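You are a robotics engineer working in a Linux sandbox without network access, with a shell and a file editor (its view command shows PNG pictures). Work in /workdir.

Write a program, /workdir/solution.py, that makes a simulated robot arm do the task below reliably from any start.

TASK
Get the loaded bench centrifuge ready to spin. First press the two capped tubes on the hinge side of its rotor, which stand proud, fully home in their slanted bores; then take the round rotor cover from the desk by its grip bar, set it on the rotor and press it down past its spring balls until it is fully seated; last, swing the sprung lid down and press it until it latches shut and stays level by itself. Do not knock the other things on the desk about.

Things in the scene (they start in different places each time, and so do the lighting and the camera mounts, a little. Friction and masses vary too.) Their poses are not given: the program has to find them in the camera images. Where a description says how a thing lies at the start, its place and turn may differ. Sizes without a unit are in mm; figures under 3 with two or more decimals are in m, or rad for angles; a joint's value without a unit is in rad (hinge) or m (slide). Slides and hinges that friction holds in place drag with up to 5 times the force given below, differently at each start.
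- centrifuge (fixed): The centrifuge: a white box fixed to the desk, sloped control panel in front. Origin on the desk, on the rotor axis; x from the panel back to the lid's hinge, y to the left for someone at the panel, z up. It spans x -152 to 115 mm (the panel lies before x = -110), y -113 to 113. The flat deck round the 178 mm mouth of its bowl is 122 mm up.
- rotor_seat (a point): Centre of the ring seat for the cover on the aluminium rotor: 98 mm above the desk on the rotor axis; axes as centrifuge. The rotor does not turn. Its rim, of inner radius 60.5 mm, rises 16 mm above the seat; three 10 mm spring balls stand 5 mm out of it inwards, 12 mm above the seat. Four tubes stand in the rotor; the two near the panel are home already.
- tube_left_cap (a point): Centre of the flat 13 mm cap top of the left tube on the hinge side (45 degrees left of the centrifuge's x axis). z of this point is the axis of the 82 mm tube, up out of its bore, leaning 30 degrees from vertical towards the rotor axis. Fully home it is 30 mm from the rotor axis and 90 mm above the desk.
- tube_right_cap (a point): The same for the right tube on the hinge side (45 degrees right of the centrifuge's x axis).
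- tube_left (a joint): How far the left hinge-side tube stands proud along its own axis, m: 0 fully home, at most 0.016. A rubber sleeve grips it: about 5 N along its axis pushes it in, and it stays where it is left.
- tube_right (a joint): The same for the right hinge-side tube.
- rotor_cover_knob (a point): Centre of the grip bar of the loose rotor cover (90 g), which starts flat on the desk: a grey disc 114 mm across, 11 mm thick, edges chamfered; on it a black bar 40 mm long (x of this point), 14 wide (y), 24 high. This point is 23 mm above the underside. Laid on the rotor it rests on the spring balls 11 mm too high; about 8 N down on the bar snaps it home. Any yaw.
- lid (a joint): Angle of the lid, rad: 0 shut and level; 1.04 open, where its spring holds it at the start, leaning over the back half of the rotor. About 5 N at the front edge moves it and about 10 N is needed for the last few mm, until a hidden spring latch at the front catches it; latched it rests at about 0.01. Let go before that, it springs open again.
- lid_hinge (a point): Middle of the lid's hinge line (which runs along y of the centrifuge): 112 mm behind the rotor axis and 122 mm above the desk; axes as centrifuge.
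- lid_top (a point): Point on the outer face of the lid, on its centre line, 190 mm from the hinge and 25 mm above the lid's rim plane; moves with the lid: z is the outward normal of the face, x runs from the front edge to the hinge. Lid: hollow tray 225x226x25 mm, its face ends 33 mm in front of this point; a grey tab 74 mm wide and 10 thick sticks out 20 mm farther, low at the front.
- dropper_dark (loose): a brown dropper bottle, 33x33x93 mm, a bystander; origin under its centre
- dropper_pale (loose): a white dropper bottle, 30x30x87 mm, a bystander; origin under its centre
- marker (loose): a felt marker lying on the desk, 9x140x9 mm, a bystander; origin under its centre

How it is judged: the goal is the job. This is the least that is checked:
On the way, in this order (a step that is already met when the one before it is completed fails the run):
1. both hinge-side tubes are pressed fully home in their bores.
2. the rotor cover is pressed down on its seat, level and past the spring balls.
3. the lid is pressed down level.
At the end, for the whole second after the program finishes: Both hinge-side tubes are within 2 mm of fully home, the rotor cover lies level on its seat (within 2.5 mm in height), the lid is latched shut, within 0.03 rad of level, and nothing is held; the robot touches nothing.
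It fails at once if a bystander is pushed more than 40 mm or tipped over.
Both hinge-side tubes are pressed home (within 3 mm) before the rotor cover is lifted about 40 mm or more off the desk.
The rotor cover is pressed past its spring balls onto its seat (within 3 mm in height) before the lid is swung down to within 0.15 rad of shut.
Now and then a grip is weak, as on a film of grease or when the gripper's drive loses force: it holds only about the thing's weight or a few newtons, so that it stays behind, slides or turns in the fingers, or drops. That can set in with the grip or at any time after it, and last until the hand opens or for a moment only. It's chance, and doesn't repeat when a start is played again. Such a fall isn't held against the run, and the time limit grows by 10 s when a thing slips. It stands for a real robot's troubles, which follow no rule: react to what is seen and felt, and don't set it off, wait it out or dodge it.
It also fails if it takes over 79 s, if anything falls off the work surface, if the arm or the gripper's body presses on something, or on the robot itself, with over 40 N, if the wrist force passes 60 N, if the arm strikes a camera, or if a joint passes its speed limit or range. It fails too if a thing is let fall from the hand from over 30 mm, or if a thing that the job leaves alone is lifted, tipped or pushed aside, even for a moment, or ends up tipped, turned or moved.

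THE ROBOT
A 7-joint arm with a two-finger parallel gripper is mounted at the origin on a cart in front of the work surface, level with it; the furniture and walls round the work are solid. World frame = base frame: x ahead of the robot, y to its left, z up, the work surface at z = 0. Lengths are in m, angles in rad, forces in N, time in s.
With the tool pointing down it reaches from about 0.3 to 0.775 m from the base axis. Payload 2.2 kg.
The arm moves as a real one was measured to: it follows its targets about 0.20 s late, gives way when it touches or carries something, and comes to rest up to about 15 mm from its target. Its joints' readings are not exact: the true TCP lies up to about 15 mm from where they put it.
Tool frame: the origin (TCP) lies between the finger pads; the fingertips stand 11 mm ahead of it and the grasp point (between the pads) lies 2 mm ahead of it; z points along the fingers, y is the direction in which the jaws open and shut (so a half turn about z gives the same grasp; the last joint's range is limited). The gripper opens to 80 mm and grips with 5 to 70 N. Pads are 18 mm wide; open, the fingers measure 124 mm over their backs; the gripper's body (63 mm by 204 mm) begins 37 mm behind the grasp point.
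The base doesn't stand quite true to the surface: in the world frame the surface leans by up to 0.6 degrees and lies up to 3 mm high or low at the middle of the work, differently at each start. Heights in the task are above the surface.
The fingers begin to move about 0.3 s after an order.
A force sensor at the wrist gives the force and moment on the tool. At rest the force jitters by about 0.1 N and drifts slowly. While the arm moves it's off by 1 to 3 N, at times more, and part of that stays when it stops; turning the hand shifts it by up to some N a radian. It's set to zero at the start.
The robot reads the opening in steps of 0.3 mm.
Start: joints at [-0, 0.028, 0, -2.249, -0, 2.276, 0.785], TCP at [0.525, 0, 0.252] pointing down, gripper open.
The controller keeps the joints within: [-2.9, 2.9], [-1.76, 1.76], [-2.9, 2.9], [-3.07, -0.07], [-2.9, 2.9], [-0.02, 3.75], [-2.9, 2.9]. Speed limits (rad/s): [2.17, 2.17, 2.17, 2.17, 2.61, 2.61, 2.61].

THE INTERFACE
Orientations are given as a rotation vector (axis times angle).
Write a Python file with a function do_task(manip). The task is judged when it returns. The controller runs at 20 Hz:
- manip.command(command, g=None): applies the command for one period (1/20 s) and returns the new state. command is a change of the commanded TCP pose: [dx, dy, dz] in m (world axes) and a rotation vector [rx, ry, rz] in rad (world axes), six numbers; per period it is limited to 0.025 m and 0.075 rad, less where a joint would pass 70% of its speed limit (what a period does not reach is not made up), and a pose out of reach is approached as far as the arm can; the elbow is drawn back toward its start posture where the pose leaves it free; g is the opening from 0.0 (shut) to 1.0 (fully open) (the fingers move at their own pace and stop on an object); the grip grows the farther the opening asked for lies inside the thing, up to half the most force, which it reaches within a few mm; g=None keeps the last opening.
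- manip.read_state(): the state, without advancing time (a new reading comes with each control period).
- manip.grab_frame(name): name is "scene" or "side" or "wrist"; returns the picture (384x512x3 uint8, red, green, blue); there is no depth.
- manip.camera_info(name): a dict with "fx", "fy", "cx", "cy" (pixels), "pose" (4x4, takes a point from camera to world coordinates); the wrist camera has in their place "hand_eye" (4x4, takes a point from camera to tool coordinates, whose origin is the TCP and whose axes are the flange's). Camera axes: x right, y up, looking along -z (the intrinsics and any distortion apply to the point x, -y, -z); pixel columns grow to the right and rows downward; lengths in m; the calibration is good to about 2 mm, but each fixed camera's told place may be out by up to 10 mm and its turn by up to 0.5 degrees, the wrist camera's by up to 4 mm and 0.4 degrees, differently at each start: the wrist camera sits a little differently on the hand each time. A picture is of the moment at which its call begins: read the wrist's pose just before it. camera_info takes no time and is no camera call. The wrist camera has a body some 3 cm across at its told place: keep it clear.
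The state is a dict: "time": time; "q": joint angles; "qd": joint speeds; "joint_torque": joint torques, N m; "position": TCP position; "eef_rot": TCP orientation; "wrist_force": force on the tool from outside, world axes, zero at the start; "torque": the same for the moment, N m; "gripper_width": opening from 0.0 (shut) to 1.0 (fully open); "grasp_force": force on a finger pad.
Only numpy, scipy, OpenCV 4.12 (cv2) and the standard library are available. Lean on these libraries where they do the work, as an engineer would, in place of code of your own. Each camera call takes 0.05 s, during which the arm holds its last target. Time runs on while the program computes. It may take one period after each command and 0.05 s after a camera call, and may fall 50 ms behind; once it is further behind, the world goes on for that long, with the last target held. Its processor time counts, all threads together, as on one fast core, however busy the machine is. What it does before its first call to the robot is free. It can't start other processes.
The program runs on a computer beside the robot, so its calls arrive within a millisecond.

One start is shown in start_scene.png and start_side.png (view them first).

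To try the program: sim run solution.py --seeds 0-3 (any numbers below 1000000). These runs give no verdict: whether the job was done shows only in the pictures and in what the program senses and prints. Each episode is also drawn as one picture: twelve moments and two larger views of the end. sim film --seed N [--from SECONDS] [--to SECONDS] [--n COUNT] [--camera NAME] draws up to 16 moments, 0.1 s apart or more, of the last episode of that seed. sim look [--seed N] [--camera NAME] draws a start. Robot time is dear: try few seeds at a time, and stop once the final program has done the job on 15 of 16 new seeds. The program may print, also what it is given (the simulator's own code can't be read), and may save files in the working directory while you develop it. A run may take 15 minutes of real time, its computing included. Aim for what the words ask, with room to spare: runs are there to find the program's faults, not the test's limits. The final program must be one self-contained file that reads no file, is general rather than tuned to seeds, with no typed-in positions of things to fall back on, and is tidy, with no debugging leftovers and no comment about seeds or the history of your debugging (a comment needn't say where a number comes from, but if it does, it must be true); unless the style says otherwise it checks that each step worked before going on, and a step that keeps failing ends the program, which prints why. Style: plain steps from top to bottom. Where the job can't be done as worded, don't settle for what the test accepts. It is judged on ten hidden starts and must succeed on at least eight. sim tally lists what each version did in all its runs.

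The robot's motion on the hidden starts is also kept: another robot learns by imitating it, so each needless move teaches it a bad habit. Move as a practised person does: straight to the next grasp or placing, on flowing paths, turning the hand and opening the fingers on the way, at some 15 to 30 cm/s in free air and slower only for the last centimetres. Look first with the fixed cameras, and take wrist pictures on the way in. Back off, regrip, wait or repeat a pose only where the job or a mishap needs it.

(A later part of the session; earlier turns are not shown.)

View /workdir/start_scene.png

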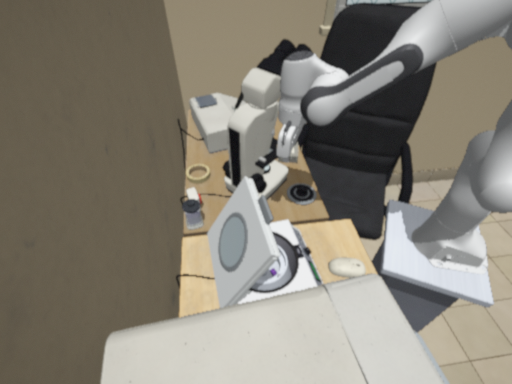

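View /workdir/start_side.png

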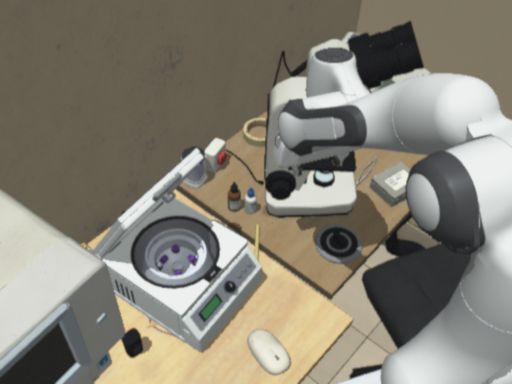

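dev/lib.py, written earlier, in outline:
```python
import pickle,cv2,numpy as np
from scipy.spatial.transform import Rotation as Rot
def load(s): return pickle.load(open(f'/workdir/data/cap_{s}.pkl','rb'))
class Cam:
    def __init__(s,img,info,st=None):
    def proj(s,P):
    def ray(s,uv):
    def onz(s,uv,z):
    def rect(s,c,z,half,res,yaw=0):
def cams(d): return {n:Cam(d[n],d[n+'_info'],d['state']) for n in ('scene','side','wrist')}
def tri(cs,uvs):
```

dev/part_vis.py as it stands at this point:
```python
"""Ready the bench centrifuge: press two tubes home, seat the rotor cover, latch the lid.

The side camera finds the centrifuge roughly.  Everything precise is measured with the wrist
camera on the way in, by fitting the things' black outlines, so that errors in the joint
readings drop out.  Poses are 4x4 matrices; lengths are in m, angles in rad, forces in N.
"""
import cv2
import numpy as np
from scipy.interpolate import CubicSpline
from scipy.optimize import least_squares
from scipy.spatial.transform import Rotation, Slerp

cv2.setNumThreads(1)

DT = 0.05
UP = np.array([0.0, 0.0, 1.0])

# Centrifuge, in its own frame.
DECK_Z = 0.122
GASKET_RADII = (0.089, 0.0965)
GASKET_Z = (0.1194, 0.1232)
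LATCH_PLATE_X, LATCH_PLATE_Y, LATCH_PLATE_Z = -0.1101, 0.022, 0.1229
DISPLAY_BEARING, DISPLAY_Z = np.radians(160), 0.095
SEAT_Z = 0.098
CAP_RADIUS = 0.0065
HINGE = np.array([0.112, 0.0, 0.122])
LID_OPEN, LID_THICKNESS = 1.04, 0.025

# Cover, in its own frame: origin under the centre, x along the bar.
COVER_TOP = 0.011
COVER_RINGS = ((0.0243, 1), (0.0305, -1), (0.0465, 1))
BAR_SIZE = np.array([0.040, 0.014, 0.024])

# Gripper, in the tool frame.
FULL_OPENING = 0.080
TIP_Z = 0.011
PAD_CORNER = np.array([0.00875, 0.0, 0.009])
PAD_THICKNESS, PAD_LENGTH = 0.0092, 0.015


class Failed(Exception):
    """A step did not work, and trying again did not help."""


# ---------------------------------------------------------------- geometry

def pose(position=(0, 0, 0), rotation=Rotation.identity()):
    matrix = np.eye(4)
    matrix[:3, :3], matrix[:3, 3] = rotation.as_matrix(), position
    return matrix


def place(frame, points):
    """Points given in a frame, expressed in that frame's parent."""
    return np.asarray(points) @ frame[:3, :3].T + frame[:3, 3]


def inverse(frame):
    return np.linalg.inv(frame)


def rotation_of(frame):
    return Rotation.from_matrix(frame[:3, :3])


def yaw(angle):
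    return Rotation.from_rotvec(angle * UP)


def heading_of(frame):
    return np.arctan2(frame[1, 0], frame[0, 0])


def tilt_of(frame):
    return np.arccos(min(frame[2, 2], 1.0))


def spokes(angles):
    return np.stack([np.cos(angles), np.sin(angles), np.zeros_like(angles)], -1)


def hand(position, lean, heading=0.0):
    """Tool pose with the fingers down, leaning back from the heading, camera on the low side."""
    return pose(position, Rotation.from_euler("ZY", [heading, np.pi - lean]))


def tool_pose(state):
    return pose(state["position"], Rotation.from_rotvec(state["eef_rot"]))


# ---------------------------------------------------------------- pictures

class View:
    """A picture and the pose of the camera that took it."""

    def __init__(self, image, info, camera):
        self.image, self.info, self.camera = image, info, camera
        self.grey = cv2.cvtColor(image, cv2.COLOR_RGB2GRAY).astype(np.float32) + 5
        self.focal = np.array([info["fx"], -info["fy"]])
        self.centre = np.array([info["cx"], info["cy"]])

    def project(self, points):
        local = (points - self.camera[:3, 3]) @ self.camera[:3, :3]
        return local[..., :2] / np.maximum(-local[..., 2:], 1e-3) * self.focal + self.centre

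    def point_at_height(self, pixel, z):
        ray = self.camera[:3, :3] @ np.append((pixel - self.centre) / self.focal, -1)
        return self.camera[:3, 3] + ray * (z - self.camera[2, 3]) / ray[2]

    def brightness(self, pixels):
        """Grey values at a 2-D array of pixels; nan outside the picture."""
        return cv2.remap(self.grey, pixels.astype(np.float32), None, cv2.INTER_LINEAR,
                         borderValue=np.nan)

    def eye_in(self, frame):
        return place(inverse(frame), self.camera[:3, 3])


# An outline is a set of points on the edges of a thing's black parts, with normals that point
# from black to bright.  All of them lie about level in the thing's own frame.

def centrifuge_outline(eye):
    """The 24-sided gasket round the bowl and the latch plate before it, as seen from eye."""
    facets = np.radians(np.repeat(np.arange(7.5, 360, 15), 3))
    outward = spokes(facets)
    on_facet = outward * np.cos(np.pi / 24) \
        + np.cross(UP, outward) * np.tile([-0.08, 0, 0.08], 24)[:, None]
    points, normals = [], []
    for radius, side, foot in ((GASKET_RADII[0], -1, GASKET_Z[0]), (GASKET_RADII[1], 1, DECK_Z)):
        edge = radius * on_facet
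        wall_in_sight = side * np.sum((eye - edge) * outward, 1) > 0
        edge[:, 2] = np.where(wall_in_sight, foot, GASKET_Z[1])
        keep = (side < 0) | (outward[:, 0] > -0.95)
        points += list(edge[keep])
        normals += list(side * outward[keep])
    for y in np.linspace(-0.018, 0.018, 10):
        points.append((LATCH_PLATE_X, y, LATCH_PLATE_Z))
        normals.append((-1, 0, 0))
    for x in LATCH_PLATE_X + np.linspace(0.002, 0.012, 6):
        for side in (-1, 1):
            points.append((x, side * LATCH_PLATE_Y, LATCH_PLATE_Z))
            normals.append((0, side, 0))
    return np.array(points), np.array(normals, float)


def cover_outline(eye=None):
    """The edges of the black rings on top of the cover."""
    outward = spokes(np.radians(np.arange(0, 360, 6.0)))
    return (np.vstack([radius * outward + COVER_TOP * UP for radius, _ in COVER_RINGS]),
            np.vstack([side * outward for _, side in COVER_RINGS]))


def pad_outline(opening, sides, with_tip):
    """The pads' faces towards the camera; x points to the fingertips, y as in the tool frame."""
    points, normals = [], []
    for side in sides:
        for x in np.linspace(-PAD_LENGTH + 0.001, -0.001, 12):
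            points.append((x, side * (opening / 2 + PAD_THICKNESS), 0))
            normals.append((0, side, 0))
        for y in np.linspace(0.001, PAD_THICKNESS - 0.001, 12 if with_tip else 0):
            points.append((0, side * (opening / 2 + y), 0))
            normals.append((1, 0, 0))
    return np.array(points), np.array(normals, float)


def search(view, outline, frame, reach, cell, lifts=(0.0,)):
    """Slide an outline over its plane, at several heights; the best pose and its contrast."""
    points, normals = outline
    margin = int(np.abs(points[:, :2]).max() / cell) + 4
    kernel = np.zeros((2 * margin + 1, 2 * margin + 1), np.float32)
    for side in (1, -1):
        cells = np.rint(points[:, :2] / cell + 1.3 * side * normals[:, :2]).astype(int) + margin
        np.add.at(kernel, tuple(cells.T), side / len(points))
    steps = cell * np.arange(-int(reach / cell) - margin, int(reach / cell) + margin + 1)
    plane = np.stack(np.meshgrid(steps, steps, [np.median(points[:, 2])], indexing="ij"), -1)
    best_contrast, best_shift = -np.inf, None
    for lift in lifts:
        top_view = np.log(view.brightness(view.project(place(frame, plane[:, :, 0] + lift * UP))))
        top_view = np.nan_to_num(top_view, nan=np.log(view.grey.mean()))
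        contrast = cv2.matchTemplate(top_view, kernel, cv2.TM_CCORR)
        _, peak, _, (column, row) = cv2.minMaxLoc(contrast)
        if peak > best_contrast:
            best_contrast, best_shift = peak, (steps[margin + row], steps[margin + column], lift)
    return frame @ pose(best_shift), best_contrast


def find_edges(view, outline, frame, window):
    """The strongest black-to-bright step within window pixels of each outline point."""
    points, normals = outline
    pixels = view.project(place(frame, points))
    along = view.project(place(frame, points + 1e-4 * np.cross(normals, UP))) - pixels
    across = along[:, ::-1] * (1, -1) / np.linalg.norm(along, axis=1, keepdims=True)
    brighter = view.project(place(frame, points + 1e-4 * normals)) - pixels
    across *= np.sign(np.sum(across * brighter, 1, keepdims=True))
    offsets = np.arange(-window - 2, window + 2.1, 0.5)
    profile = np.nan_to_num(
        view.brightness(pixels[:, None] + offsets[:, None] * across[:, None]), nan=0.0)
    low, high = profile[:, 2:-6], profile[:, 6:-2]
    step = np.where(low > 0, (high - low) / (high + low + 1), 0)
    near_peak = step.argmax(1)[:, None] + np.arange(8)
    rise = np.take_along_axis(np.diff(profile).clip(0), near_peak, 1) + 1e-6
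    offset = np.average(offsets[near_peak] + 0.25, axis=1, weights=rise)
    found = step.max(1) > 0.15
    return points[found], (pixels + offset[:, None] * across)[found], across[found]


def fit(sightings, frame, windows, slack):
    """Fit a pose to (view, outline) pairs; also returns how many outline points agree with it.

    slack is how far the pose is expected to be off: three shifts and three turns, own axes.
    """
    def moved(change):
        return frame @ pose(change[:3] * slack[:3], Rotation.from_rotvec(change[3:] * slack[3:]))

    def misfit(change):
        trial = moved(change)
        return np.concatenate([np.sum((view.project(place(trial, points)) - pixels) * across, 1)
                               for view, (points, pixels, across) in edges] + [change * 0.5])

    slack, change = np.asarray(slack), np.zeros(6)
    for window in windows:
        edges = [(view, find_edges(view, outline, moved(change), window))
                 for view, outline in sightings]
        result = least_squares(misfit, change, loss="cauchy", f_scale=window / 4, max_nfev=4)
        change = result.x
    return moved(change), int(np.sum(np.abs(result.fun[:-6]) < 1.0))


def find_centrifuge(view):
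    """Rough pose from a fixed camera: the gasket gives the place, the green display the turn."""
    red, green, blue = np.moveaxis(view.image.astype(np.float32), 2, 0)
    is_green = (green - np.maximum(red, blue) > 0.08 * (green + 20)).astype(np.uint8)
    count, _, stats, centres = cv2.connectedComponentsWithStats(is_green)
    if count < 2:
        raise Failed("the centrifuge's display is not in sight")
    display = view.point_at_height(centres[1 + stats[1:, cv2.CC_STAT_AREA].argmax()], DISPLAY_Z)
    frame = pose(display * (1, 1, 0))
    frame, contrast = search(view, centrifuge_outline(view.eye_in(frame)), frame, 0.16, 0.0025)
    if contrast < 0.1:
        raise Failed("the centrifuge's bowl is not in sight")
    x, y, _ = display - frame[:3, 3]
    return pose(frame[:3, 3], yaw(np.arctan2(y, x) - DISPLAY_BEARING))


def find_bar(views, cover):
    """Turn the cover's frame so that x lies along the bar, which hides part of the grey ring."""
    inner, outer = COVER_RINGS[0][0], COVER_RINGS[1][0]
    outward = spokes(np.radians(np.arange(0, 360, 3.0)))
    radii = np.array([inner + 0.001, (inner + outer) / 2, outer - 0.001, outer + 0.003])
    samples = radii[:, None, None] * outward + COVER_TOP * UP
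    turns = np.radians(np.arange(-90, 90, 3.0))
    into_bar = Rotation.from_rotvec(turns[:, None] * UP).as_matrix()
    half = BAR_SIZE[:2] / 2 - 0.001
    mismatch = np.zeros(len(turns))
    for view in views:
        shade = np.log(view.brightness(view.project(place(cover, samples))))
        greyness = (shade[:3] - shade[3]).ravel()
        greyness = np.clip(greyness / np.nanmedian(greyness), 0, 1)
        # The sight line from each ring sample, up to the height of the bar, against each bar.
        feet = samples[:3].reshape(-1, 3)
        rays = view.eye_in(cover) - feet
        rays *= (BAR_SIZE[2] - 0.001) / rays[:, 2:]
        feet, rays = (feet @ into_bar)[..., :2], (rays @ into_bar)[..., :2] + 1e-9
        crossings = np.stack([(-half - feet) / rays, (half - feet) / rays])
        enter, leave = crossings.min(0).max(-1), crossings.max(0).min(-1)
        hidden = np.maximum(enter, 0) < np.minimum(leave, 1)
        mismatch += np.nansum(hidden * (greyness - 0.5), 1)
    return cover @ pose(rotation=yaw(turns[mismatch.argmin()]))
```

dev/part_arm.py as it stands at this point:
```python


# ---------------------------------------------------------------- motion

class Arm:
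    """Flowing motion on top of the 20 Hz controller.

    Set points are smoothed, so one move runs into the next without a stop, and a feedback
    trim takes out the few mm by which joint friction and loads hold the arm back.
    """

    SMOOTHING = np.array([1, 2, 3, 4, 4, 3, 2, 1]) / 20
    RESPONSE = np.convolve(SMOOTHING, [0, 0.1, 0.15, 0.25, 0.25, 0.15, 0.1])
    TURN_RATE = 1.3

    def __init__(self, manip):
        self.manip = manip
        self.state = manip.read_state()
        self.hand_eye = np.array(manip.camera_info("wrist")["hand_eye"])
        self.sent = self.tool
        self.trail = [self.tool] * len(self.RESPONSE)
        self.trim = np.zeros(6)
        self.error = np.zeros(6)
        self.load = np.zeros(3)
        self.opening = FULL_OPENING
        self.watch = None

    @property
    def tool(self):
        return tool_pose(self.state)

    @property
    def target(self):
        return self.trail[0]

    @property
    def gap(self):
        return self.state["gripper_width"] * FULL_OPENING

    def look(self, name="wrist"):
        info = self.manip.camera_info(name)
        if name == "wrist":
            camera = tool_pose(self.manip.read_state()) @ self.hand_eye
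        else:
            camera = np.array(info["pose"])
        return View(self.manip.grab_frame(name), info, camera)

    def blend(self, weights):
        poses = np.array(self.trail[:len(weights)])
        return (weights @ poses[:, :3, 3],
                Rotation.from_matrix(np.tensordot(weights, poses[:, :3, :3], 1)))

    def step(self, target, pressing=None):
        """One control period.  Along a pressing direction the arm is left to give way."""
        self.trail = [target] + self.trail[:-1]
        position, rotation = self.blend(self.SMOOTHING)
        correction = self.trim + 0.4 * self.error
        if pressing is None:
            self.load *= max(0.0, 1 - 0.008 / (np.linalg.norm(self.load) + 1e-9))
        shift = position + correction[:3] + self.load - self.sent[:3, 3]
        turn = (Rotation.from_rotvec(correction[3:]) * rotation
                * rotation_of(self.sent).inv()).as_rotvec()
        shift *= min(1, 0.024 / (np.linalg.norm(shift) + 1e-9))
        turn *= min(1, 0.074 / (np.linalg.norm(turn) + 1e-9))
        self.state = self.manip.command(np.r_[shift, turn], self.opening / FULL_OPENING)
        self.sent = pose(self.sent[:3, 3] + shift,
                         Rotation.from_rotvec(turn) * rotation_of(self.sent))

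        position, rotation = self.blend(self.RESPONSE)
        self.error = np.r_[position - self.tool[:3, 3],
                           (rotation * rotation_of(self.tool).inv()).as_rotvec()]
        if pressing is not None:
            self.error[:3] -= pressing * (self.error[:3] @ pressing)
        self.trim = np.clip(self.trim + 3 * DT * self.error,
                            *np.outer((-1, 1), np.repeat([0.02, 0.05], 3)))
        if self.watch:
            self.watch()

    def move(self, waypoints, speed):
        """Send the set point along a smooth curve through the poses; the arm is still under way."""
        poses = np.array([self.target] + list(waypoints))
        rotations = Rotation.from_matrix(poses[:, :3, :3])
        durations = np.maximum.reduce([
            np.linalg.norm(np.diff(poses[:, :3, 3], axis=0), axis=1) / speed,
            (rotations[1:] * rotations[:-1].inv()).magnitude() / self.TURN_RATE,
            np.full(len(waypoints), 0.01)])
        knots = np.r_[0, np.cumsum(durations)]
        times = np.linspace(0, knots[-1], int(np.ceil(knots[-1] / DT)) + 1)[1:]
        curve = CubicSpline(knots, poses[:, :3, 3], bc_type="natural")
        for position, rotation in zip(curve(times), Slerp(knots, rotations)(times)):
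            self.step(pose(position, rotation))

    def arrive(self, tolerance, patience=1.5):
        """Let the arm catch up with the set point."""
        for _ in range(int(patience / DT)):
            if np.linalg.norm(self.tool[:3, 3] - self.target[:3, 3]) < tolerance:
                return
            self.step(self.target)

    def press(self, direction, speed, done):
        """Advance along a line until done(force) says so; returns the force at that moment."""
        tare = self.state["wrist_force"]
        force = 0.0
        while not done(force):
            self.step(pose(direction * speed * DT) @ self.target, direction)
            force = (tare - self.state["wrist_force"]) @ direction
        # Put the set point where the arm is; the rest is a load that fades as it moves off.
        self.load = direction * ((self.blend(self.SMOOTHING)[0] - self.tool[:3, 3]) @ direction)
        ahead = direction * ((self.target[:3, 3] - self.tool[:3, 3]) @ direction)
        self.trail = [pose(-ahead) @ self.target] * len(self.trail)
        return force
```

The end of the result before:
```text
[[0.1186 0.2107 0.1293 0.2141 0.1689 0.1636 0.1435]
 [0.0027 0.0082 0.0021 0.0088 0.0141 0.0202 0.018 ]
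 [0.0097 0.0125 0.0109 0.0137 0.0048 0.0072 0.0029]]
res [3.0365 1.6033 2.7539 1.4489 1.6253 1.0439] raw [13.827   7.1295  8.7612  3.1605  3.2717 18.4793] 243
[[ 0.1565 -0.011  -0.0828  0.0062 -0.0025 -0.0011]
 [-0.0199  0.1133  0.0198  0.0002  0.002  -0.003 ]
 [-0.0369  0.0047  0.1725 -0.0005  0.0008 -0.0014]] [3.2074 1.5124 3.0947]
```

```bash
cd /workdir/dev; cat >> part_vis.py <<'E'


def tube_axis(side):
    """Centre of a hinge-side cap when home, and the direction out of its bore (left: side 1)."""
    radial = spokes(np.array(side * np.pi / 4))
    return 0.030 * radial + 0.090 * UP, np.cos(np.pi / 6) * UP - 0.5 * radial


def tube_proud(view, box, side):
    """How far a tube stands proud, from how far its purple cap reaches along its axis."""
    home, axis = tube_axis(side)
    across = np.cross(axis, UP) / np.linalg.norm(np.cross(axis, UP))
    rim = CAP_RADIUS * spokes(np.radians(np.arange(0, 360, 10.0))) \
        @ np.array([across, np.cross(axis, across), axis])
    heights = np.array([-0.008, 0.0, 0.008, 0.016, 0.020])
    rims = view.project(place(box, home + heights[:, None, None] * axis + rim))
    region = cv2.fillConvexPoly(np.zeros(view.grey.shape, np.uint8),
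                                cv2.convexHull(rims.reshape(-1, 2).astype(np.int32)), 1)
    pixels = np.argwhere(region)
    red, green, blue = view.image[tuple(pixels.T)].T.astype(float)
    purple = (np.minimum(red, blue) - green).clip(0)
    if np.percentile(purple, 90) < 8:
        raise Failed("a tube's cap is not in sight")
    cap = pixels[purple > np.percentile(purple, 90) / 2, ::-1]
    direction = rims[-1].mean(0) - rims[0].mean(0)
    return np.interp(np.sort(cap @ direction)[-4], (rims @ direction).max(1), heights)
E
cat > t2.py <<'E'
import part_vis as S, time
from lib import *
D=pickle.load(open('../data/e2_0.pkl','rb'));box=dict(D['notes'])['box']
for p in D['pics'][2:]:
    if p['name']!='wrist': continue
    v=S.View(p['img'],p['info'],S.tool_pose(p['state'])@S.pose((.00234,-.00144,.00276))@p['info']['hand_eye'])
    b,n=S.fit([(v,S.centrifuge_outline(v.eye_in(box)))],box,(10,4,2),[.01]*3+[.03]*3)
    print(S.place(S.inverse(box),p['state']['position']),b[:3,3],S.rotation_of(b).as_euler('ZYX',degrees=True),n,[round(S.tube_proud(v,b,s)*1000,2) for s in (-1,1)])
E
python3 t2.py
```

```text
[-0.1148  0.0024  0.2357] [0.5199 0.3057 0.0101] [21.9656 -1.5317  0.6022] 134 [np.float64(13.01), np.float64(12.38)]
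[-0.0511  0.0068  0.1994] [0.5191 0.3055 0.0091] [21.9721 -1.5539  0.4905] 135 [np.float64(13.45), np.float64(12.87)]
[-0.0215 -0.0003  0.1704] [0.5189 0.3052 0.009 ] [22.7443 -1.5494  0.3296] 78 [np.float64(-0.6), np.float64(0.85)]
[-0.0208 -0.0002  0.1699] [0.5191 0.3052 0.009 ] [22.9448 -1.5982  0.3629] 75 [np.float64(-0.74), np.float64(1.05)]
```

```bash
cd /workdir/dev; python3 - <<'E'
s=open('part_vis.py').read()
s=s.replace('''    def eye_in(self, frame):
''','''    def hide(self, points):
        """Blank out the part of the picture that these points enclose."""
        corners = cv2.convexHull(self.project(points).astype(np.int32))
        self.grey[cv2.fillConvexPoly(np.zeros(self.grey.shape, np.uint8), corners, 1) > 0] = np.nan

    def eye_in(self, frame):
''').replace("np.log(view.grey.mean())","np.log(np.nanmean(view.grey))")
s=s.replace('''COVER_TOP = 0.011
''','''COVER_TOP, COVER_RADIUS = 0.011, 0.057
''').replace('''PAD_THICKNESS, PAD_LENGTH = 0.0092, 0.015
''','''PAD_THICKNESS, PAD_LENGTH = 0.0092, 0.015

# The hand leans back under the open lid: enough for the wrist to clear the lid's latch hook,
# and at the tubes little enough for the gripper's body to clear the deck.
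TUBE_LEAN, COVER_LEAN = np.radians(23), np.radians(26)
GRIP_HEIGHT = 0.028
LID_PUSH_RADIUS = 0.200
''').replace('''class Failed(Exception):
    """A step did not work, and trying again did not help."""
''','''class Failed(Exception):
    """A step did not work, and trying again did not help."""


class Slipped(Exception):
    """The cover is no longer between the fingers."""
''').replace("def cover_outline(eye=None)","def cover_outline()")
open('part_vis.py','w').write(s)
E
cat > part_arm.py <<'E'


# ---------------------------------------------------------------- motion

# Link length, offset and twist of each joint (modified Denavit-Hartenberg).
LINKS = np.array([(0, 0.333, 0), (0, 0, -1), (0, 0.316, 1), (0.0825, 0, 1),
                  (-0.0825, 0.384, -1), (0, 0, 1), (0.088, 0, 1)]) * (1, 1, np.pi / 2)
# How far each joint trails its target: by friction (rad), and by more or less lag (s).
JOINT_FRICTION = np.array([0.0027, 0.007, 0.002, 0.0075, 0.012, 0.016, 0.014])
JOINT_LAG = np.array([-0.04, 0.05, -0.03, 0.05, 0.01, 0.0, -0.02])


def jacobian(state):
    frame, columns = np.eye(4), []
    for (length, offset, twist), angle in zip(LINKS, state["q"]):
        frame = frame @ pose((length, 0, 0), Rotation.from_rotvec((twist, 0, 0))) \
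            @ pose((0, 0, offset), yaw(angle))
        axis = frame[:3, 2]
        columns.append(np.r_[np.cross(axis, state["position"] - frame[:3, 3]), axis])
    return np.transpose(columns)


def difference(first, second):
    """Shift and turn (world axes) that lead from the second pose to the first."""
    return np.r_[first[:3, 3] - second[:3, 3],
                 Rotation.from_matrix(first[:3, :3] @ second[:3, :3].T).as_rotvec()]


def displaced(frame, change):
    return pose(frame[:3, 3] + change[:3], Rotation.from_rotvec(change[3:]) * rotation_of(frame))


class Arm:
    """Flowing motion on top of the 20 Hz controller.

    Targets are smoothed, so one move runs into the next without a stop, about 0.4 s ahead of
    the arm.  Joint friction is allowed for, and a feedback trim takes out the rest.
    """

    SMOOTHING = np.array([1, 2, 3, 3, 2, 1]) / 12
    RESPONSE = np.convolve(SMOOTHING, [0, 0, 0.15, 0.25, 0.25, 0.2, 0.1, 0.05])
    TURN_RATE = 1.35

    def __init__(self, manip):
        self.manip = manip
        self.state = manip.read_state()
        self.hand_eye = np.array(manip.camera_info("wrist")["hand_eye"])
        self.sent = self.smoothed = self.tool
        self.trail = [self.tool] * len(self.RESPONSE)
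        self.friction = np.zeros(7)
        self.trim, self.error = np.zeros(6), np.zeros(6)
        self.load = np.zeros(3)
        self.opening = FULL_OPENING
        self.holding = False

    @property
    def tool(self):
        return tool_pose(self.state)

    @property
    def target(self):
        return self.trail[0]

    @property
    def gap(self):
        return self.state["gripper_width"] * FULL_OPENING

    @property
    def speed(self):
        return np.linalg.norm(jacobian(self.state)[:3] @ self.state["qd"])

    def look(self, name):
        """A picture from a fixed camera."""
        info = self.manip.camera_info(name)
        return View(self.manip.grab_frame(name), info, np.array(info["pose"]))

    def glance(self):
        """A wrist picture with the fingers blanked out."""
        self.state = self.manip.read_state()
        view = View(self.manip.grab_frame("wrist"), self.manip.camera_info("wrist"),
                    self.tool @ self.hand_eye)
        view.hide(place(self.tool, [(0.011, side * (self.gap / 2 + y), z) for side in (-1, 1)
                                    for y, z in ((0.018, 0.012), (0.035, -0.03))]))
        return view

    def blend(self, weights):
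        mean = np.tensordot(weights, self.trail[:len(weights)], 1)
        return pose(mean[:3, 3], rotation_of(mean))

    def step(self, target, pressing=None):
        """One control period.  Along a pressing direction the arm is left to give way."""
        self.trail = [target] + self.trail[:-1]
        previous, self.smoothed = self.smoothed, self.blend(self.SMOOTHING)
        joints = jacobian(self.state)
        joint_steps = np.linalg.pinv(joints) @ difference(self.smoothed, previous)
        self.friction = np.clip(self.friction + 3 * joint_steps, -JOINT_FRICTION, JOINT_FRICTION)
        lead = joints @ (self.friction + JOINT_LAG * joint_steps / DT)
        if pressing is None:
            self.load *= max(0.0, 1 - 0.012 / (np.linalg.norm(self.load) + 1e-9))
        wanted = displaced(self.smoothed,
                           lead + self.trim + 0.4 * self.error + np.r_[self.load, 0, 0, 0])
        command = difference(wanted, self.sent)
        command[:3] *= min(1, 0.024 / (np.linalg.norm(command[:3]) + 1e-9))
        command[3:] *= min(1, 0.074 / (np.linalg.norm(command[3:]) + 1e-9))
        self.state = self.manip.command(command, self.opening / FULL_OPENING)
        self.sent = displaced(self.sent, command)

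        self.error = difference(self.blend(self.RESPONSE), self.tool)
        if pressing is not None:
            self.error[:3] -= pressing * (self.error[:3] @ pressing)
        limits = np.repeat([0.003, 0.015], 3)
        self.trim += 3 * DT * np.clip(self.error, -limits, limits)
        self.trim = np.clip(self.trim, -6 * limits, 6 * limits)
        if self.holding and self.gap < BAR_SIZE[1] / 2:
            self.holding = False
            raise Slipped

    def move(self, waypoints, speed):
        """Send the target along a smooth curve through the poses; the arm is still under way."""
        poses = np.array([self.target] + list(waypoints))
        rotations = Rotation.from_matrix(poses[:, :3, :3])
        durations = np.maximum.reduce([
            np.linalg.norm(np.diff(poses[:, :3, 3], axis=0), axis=1) / speed,
            (rotations[1:] * rotations[:-1].inv()).magnitude() / self.TURN_RATE,
            np.full(len(waypoints), 0.01)])
        knots = np.r_[0, np.cumsum(durations)]
        times = np.linspace(0, knots[-1], int(np.ceil(knots[-1] / DT)) + 1)[1:]
        curve = CubicSpline(knots, poses[:, :3, 3], bc_type="natural")
        for position, rotation in zip(curve(times), Slerp(knots, rotations)(times)):
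            self.step(pose(position, rotation))

    def hold_until(self, condition, patience):
        for _ in range(round(patience / DT)):
            if condition():
                return True
            self.step(self.target)
        return condition()

    def arrive(self, tolerance):
        """Let the arm catch up with its target."""
        return self.hold_until(
            lambda: np.linalg.norm(self.tool[:3, 3] - self.target[:3, 3]) < tolerance, 1.2)

    def press(self, goal, direction, least, most):
        """Push along a line until the tool stalls at the goal with the least force, or else
        meets the most; returns how far short of the goal it stopped."""
        tare, force = self.state["wrist_force"], 0.0
        for _ in range(round(4 / DT)):
            short = (goal[:3, 3] - self.tool[:3, 3]) @ direction
            stalled = force > 3 and self.speed < 0.008
            if force > most or short < -0.008 or (stalled and short < 0.003 and force > least):
                break
            self.step(pose(direction * DT * (0.07 if stalled else 0.035)) @ self.target, direction)
            force = (tare - self.state["wrist_force"]) @ direction
            print('   %.2f f=%.1f short=%.1f v=%.0f'%(self.state['time'],force,short*1000,self.speed*1000),(self.error[:3]*1000).round(1),'%.1f'%(self.gap*1000)) if VERBOSE else 0 #DBG
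        print('  press end %.2f f=%.1f short=%.1f'%(self.state['time'],force,short*1000),(self.error[:3]*1000).round(1)) #DBG
        # Put the target where the arm is; the rest is a load that fades as the arm moves off.
        self.load = direction * ((self.smoothed[:3, 3] - self.tool[:3, 3]) @ direction)
        ahead = direction * ((self.target[:3, 3] - self.tool[:3, 3]) @ direction)
        self.smoothed = pose(-ahead) @ self.target
        self.trail = [self.smoothed] * len(self.trail)
        return short
E
cat > part_main.py <<'E'


# ---------------------------------------------------------------- looking

def calibrate_wrist_camera(arm, open_image, shut_image):
    """Correct the camera's told place from where it sees the pads, open and shut."""
    info = arm.manip.camera_info("wrist")
    nominal = pose(PAD_CORNER, Rotation.from_euler("y", -np.pi / 2))
    sightings = [(View(open_image, info, arm.hand_eye), pad_outline(FULL_OPENING, [-1], True)),
                 (View(shut_image, info, arm.hand_eye), pad_outline(arm.gap, [-1, 1], False))]
    pads, _ = search(*sightings[0], nominal, 0.009, 0.0005)
    pads, support = fit(sightings, pads, (9, 4, 2), [0.004] * 3 + [1e-6] * 3)
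    shift = nominal[:3, 3] - pads[:3, 3]
    print('he', (shift*1000).round(1), support) #DBG
    if support >= 36 and np.linalg.norm(shift) < 0.008:
        arm.hand_eye = pose(shift) @ arm.hand_eye


def measure_centrifuge(view, box, rough=False):
    outline = centrifuge_outline(view.eye_in(box))
    if rough:
        box, _ = search(view, outline, box, 0.05, 0.002, np.linspace(-0.024, 0.024, 9))
        box, _ = fit([(view, outline)], box, (12, 6), [0.01] * 3 + [0.04] * 3)
    box, support = fit([(view, outline)], box, (10, 4, 2), [0.003] * 3 + [0.005] * 3)
    print('box', (box[:3,3]*1000).round(1), rotation_of(box).as_euler('ZYX',degrees=True).round(2), support, 'eye',(view.eye_in(box)*1000).round()) #DBG
    if support < 25:
        raise Failed("the wrist camera cannot make out the centrifuge's bowl")
    return box


def measure_cover(view, cover, reach, lifts=(-0.016, -0.008, 0, 0.008, 0.016)):
    """The cover's pose near a guess, or None if it is not there."""
    cover, _ = search(view, cover_outline(), cover, reach, 0.002, lifts)
    cover, support = fit([(view, cover_outline())], cover, (12, 8, 4, 2),
                         [0.01] * 3 + [0.1, 0.1, 1e-6])
    print('cover', (cover[:3,3]*1000).round(1), rotation_of(cover).as_euler('ZYX',degrees=True).round(2), support) #DBG
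    return cover if support >= 60 else None


def cover_in_hand(arm, view, expected):
    """The held cover's pose in the tool frame."""
    cover = measure_cover(view, arm.tool @ expected, 0.012, (-0.012, -0.008, -0.004, 0, 0.004))
    if cover is None:
        raise Slipped
    print('  in hand', ((inverse(arm.tool)@cover@GRIP)[:3,3]*1000).round(1), np.degrees(rotation_of(inverse(arm.tool)@cover@GRIP).as_rotvec()).round(1),'gap %.1f'%(arm.gap*1000)) #DBG
    return inverse(arm.tool) @ cover


# ---------------------------------------------------------------- the steps

def backed_off(tool, distance):
    return tool @ pose((0, 0, -distance))


GRIP = hand((-0.001, 0, GRIP_HEIGHT), COVER_LEAN)


def survey(arm):
    """Find the centrifuge and the cover before moving."""
    side, wrist = arm.look("side"), arm.glance()
    box = find_centrifuge(side)
    cover, contrast = search(side, cover_outline(), pose(arm.tool[:3, 3] * (1, 1, 0)), 0.35, 0.0025)
    if contrast < 0.15:
        raise Failed("the rotor cover is not in sight")
    closer = measure_cover(wrist, cover, 0.05)
    cover = find_bar([side], cover) if closer is None else find_bar([wrist], closer)
    return box, cover, wrist.image


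def approach_rotor(arm, box, open_image):
    """Swing round the open lid, turning the wrist camera to the front, where it has room."""
    arm.opening = 0
    turn = heading_of(box) + np.pi
    arm.move([hand(place(box, (-0.165, -0.11, 0.25)), 0.1, 0.62 * turn - np.pi),
              box @ hand((-0.10, -0.01, 0.245), TUBE_LEAN),
              box @ hand((-0.055, 0, 0.22), TUBE_LEAN)], 0.18)
    view = arm.glance()
    calibrate_wrist_camera(arm, open_image, view.image)
    view.camera = arm.tool @ arm.hand_eye
    box = measure_centrifuge(view, box, rough=True)
    arm.move([box @ hand((-0.012, -0.005, 0.16), TUBE_LEAN)], 0.18)
    return box


def press_tubes(arm, box):
    """Push each tube down its bore with the shut fingertips; a picture checks the result."""
    for attempt in range(4):
        view = arm.glance()
        box = measure_centrifuge(view, box)
        proud = {side: tube_proud(view, box, side) for side in (-1, 1)}
        print('proud', {k:round(float(v)*1000,1) for k,v in proud.items()}, arm.state['time']) #DBG
        if max(proud.values()) < 0.0013:
            return box
        if attempt == 3:
            raise Failed("a tube will not go home")
        above = [box @ hand((-0.012, 0, 0.16), TUBE_LEAN)] if attempt else []
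        for side in [side for side in proud if proud[side] >= 0.0013]:
            home, axis = tube_axis(side)
            # The tips meet the cap's high outer edge; aiming inwards keeps them off the seat.
            tips = home + 0.0025 * axis + (-0.001, -side * 0.0025, 0)
            at_home = backed_off(box @ hand(tips, TUBE_LEAN), TIP_Z)
            out = box[:3, :3] @ axis
            arm.move(above + [pose(out * (proud[side] + 0.014)) @ at_home], 0.15)
            arm.move([pose(out * (proud[side] + 0.004)) @ at_home], 0.06)
            arm.press(at_home, -out, least=32 if attempt else 12, most=34)
            above = [backed_off(at_home, 0.026)]
        arm.move([box @ hand((-0.012, 0.005, 0.165), TUBE_LEAN),
                  box @ hand((-0.08, -0.01, 0.205), TUBE_LEAN),
                  box @ hand((-0.11, -0.04, 0.205), TUBE_LEAN)], 0.2)


def grip_pose(box, cover):
    """Tool pose on the bar, turned no farther than the last joint or the lid allow.

    The closing jaws turn the bar through whatever is left.
    """
    x, y, _ = cover[:3, 3]
    under_lid = np.linalg.norm(cover[:2, 3] - box[:2, 3]) < 0.08
    best, play = (heading_of(box), 0.2) if under_lid else (np.arctan2(y, x), 0.5)
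    off = (heading_of(cover) - best + np.pi / 2) % np.pi - np.pi / 2
    return cover @ pose(rotation=yaw(best + np.clip(off, -play, play) - heading_of(cover))) @ GRIP


def grasp_cover(arm, box, cover):
    """Come down on the bar, with a picture on the way, and close on it."""
    arm.opening = 0.045
    grip = grip_pose(box, cover)
    arm.move([backed_off(grip, 0.13), backed_off(grip, 0.065)], 0.24)
    view = arm.glance()
    cover = measure_cover(view, cover, 0.04)
    if cover is None:
        raise Slipped
    cover = find_bar([view], cover)
    print('bar', np.degrees(heading_of(cover)).round()) #DBG
    grip = grip_pose(box, cover)
    arm.move([backed_off(grip, 0.02)], 0.15)
    arm.move([grip], 0.08)
    arm.arrive(0.008)
    arm.opening = 0
    if not arm.hold_until(lambda: arm.state["grasp_force"] > 1 and arm.gap < 0.018, 1.5):
        raise Slipped
    print('grasp',arm.state['time'],(difference(arm.tool,grip)[:3]*1000).round(1),arm.gap,arm.state['grasp_force'],arm.state['q'].round(2)) #DBG
    arm.holding = True
    return inverse(arm.tool) @ grip @ inverse(GRIP)


def carry_cover(arm, box, held):
    """Bring the cover over the rotor, measuring it and the bowl once more on the way."""
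    def carrying(x, y, z):
        return box @ pose((x, y, z)) @ inverse(held)

    start = place(inverse(box), (arm.tool @ held)[:3, 3])
    path = [pose(UP * 0.06) @ arm.target, ]
    arm.move([pose(UP * 0.07) @ arm.target,
              carrying(-0.10, -0.20, 0.160), carrying(-0.085, -0.04, 0.160),
              carrying(-0.035, 0, 0.142)], 0.24)
    view = arm.glance()
    held = cover_in_hand(arm, view, held)
    view.hide(place(arm.tool @ held, np.vstack(
        [(COVER_RADIUS + 0.003) * spokes(np.radians(np.arange(0, 360, 15.0))) + z * UP
         for z in (0, COVER_TOP)])))
    box = measure_centrifuge(view, box)
    arm.move([carrying(-0.004, 0, 0.128), carrying(0, 0, 0.119)], 0.1)
    return box, held


def seat_cover(arm, box, held):
    """Press the cover past the spring balls and let go."""
    arm.arrive(0.003)
    arm.press(box @ pose(SEAT_Z * UP) @ inverse(held), -box[:3, 2], least=12, most=30)
    arm.holding = False
    arm.opening = 0.04
    arm.hold_until(lambda: arm.gap > 0.02, 1.0)
    arm.move([backed_off(arm.target, 0.04), box @ hand((-0.06, 0, 0.215), COVER_LEAN),
              box @ hand((-0.075, 0, 0.27), COVER_LEAN)], 0.2)


def fit_cover(arm, box, cover):
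    held = grasp_cover(arm, box, cover)
    box, held = carry_cover(arm, box, held)
    seat_cover(arm, box, held)
    view = arm.glance()
    box = measure_centrifuge(view, box)
    cover = measure_cover(view, box @ pose(SEAT_Z * UP), 0.03)
    rel = inverse(box) @ cover
    print('seated', (rel[:3,3]*1000).round(1), np.degrees(tilt_of(rel)).round(1)) #DBG
    return box


def shut_lid(arm, box):
    """Reach over the lid's edge, push it round its hinge and press it into the latch."""
    def on_lid(angle, clearance=0.0):
        lid = pose(HINGE, Rotation.from_euler("y", angle))
        edge = place(lid, (-LID_PUSH_RADIUS, 0, LID_THICKNESS + clearance))
        return box @ hand(edge + (PAD_CORNER[0], 0, TIP_Z), 0)

    arm.opening = 0
    arm.move([box @ hand((-0.06, 0, 0.345), 0.15), box @ hand((0.0, 0, 0.378), 0),
              on_lid(LID_OPEN, 0.03)], 0.25)
    arm.move([on_lid(LID_OPEN, 0.008)], 0.12)
    free = arm.state["wrist_force"]
    arm.move([on_lid(LID_OPEN - 0.03)], 0.07)
    arm.move([on_lid(angle) for angle in np.linspace(LID_OPEN - 0.12, 0.16, 6)], 0.18)
    for attempt in range(3):
        arm.move([on_lid(0.07)], 0.08)
        arm.press(on_lid(0), -box[:3, 2], least=12+8*attempt, most=30)
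        arm.move([on_lid(0, 0.04)], 0.15)
        arm.arrive(0.008)
        print('lid', arm.state['wrist_force']-free, arm.state['time']) #DBG
        if (arm.state["wrist_force"] - free) @ UP < 2.5:
            return
    raise Failed("the lid does not latch")


def do_task(manip):
    arm = Arm(manip)
    try:
        box, cover, open_image = survey(arm)
        box = approach_rotor(arm, box, open_image)
        box = press_tubes(arm, box)
        box = fit_cover(arm, box, cover)
        manip.note('box', box) #DBG
        shut_lid(arm, box)
    except Failed as reason:
        print("Stopped:", reason)
VERBOSE=1 #DBG
E
cat > go.sh <<'E'
#!/bin/bash
# usage: go.sh tag seed [extra file]
cd /workdir/dev; cat part_vis.py part_arm.py part_main.py $3 wrap.py > full.py; cd ..; sim run dev/full.py --seeds $2; cp data/last.pkl data/$1_$2.pkl
E
chmod +x go.sh; ./go.sh a 0; python3 plot.py ../data/a_0.pkl
```

View /workdir/pics/plot.png

```text
seed 0: ran (14.76 s, 0.11 s of it while the program computed)
  peaks (forces smoothed over 0.04 s; joint_speed as a share of its limit): {'wrist_N': 32.83, 'joint_speed': 0.71}
  printed:
    cover [487.8 -62.1   2.6] [ 0.   -1.04 -0.01] 171
    he [ 2.3 -1.4  2.8] 48
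    box [520.2 305.7  10.1] [21.94 -1.54  0.62] 119 eye [-222.  -14.  290.]
    box [519.1 305.5   9.2] [21.95 -1.56  0.53] 122 eye [-158.  -15.  247.]
    proud {-1: 13.5, 1: 12.8} 3.6583
       4.26 f=0.0 short=46.0 v=113 [2.3 1.4 1. ] 0.3
       4.31 f=-0.4 short=40.5 v=101 [1.9 1.1 0.9] 0.3
       4.36 f=-0.5 short=35.4 v=89 [1.5 0.8 0.6] 0.3
       4.41 f=0.0 short=30.8 v=72 [1.  0.7 0.4] 0.3
       4.46 f=-0.4 short=26.8 v=58 [0.5 0.4 0.2] 0.3
       4.51 f=-0.2 short=23.7 v=47 [-0.   0.3 -0.1] 0.3
       4.56 f=-0.2 short=21.1 v=39 [-0.6  0.1 -0.3] 0.3
       4.61 f=0.2 short=19.1 v=32 [-1.   0.1 -0.6] 0.3
       4.66 f=0.1 short=17.4 v=29 [-1.3 -0.  -0.7] 0.3
       4.71 f=0.4 short=15.9 v=28 [-1.4 -0.1 -0.8] 0.3
       4.76 f=9.6 short=14.5 v=14 [-1.6 -0.4 -0.8] 0.3
       4.81 f=8.4 short=13.6 v=7 [-1.7 -0.6 -0.8] 0.3
       4.86 f=9.3 short=13.7 v=1 [-1.8 -0.5 -0.9] 0.3
       4.91 f=10.1 short=13.6 v=1 [-1.8 -0.6 -0.9] 0.3
       4.96 f=10.6 short=13.6 v=5 [-1.8 -0.5 -0.9] 0.3
       5.01 f=10.5 short=13.4 v=9 [-1.7 -0.4 -0.9] 0.3
       5.06 f=10.6 short=13.1 v=10 [-1.5 -0.3 -0.8] 0.3
       5.11 f=11.1 short=12.6 v=17 [-1.5 -0.2 -0.8] 0.3
       5.16 f=11.1 short=11.9 v=27 [-1.5 -0.2 -0.8] 0.3
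       5.21 f=11.3 short=10.8 v=36 [-1.4 -0.1 -0.8] 0.3
       5.26 f=11.6 short=9.2 v=42 [-1.4 -0.1 -0.8] 0.3
       5.31 f=11.0 short=7.2 v=44 [-1.4 -0.1 -0.7] 0.3
       5.36 f=11.7 short=5.1 v=43 [-1.4 -0.1 -0.8] 0.3
       5.41 f=11.2 short=3.0 v=42 [-1.3 -0.  -0.7] 0.3
       5.46 f=26.5 short=0.8 v=23 [-1.6 -0.4 -0.8] 0.3
       5.51 f=23.8 short=-0.6 v=7 [-1.7 -0.7 -0.8] 0.3
      press end 5.51 f=23.8 short=-0.5 [-1.7 -0.7 -0.8]
       6.16 f=-0.0 short=30.4 v=106 [-5.1  3.7  0.8] 0.3
       6.21 f=-0.7 short=29.5 v=123 [-3.6  3.   0.8] 0.3
       6.26 f=-0.6 short=27.7 v=124 [-1.4  1.3  0.4] 0.3
       6.31 f=-1.0 short=25.6 v=110 [ 1.3 -1.1 -0.3] 0.3
       6.36 f=-1.3 short=23.5 v=84 [ 3.8 -3.3 -0.9] 0.3
       6.41 f=-1.3 short=21.6 v=54 [ 5.6 -5.1 -1.4] 0.3
       6.46 f=-1.3 short=20.1 v=27 [ 6.6 -5.9 -1.7] 0.3
       6.51 f=-0.9 short=18.8 v=29 [ 6.8 -5.6 -1.4] 0.3
       6.56 f=-0.8 short=17.8 v=44 [ 6.3 -4.2 -0.8] 0.3
       6.61 f=-1.1 short=16.8 v=53 [ 5.3 -2.4  0. ] 0.3
       6.66 f=-1.1 short=15.8 v=50 [ 4.1 -0.5  0.8] 0.3
       6.71 f=5.1 short=14.7 v=31 [3.1 0.9 1.3] 0.3
       6.76 f=10.7 short=13.4 v=12 [2.9 0.6 1. ] 0.3
       6.81 f=10.4 short=12.8 v=4 [3.  0.3 0.9] 0.3
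       6.86 f=9.8 short=12.8 v=3 [2.9 0.4 1. ] 0.3
       6.91 f=10.2 short=12.8 v=1 [3.  0.4 0.9] 0.3
       6.96 f=10.9 short=12.8 v=3 [3.  0.4 1. ] 0.3
       7.01 f=11.2 short=12.7 v=6 [3.  0.5 1. ] 0.3
       7.06 f=11.5 short=12.5 v=14 [3.  0.4 1. ] 0.3
       7.11 f=11.8 short=12.0 v=26 [3.  0.5 1. ] 0.3
       7.16 f=12.3 short=11.0 v=38 [3.  0.5 1. ] 0.3
       7.21 f=12.3 short=9.4 v=47 [3.  0.5 1. ] 0.3
       7.26 f=12.1 short=7.3 v=52 [3.  0.5 1. ] 0.3
       7.31 f=12.2 short=4.8 v=54 [3.  0.5 1. ] 0.3
       7.36 f=34.3 short=2.1 v=33 [2.9 0.4 1. ] 0.3
      press end 7.36 f=34.3 short=-0.5 [2.9 0.4 1. ]
    box [519.3 305.6   9.3] [22.   -1.55  0.51] 116 eye [-158.  -31.  244.]
    proud {-1: -0.3, 1: 0.3} 8.3583
    cover [492.9 -56.8   2.3] [27.01 -1.22 -0.04] 153
    bar 24.0
    Traceback (most recent call last):
      File "/workdir/dev/full.py", line 715, in do_task
        try: _do(r)
             ~~~^^^
      File "/workdir/dev/full.py", line 692, in do_task
        box = fit_cover(arm, box, cover)
      File "/workdir/dev/full.py", line 650, in fit_cover
        held = grasp_cover(arm, box, cover)
      File "/workdir/dev/full.py", line 612, in grasp_cover
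        raise Slipped
    program.Slipped
seed 0 drawn, picture: /workdir/pics/film_15_0.png
1 run
```

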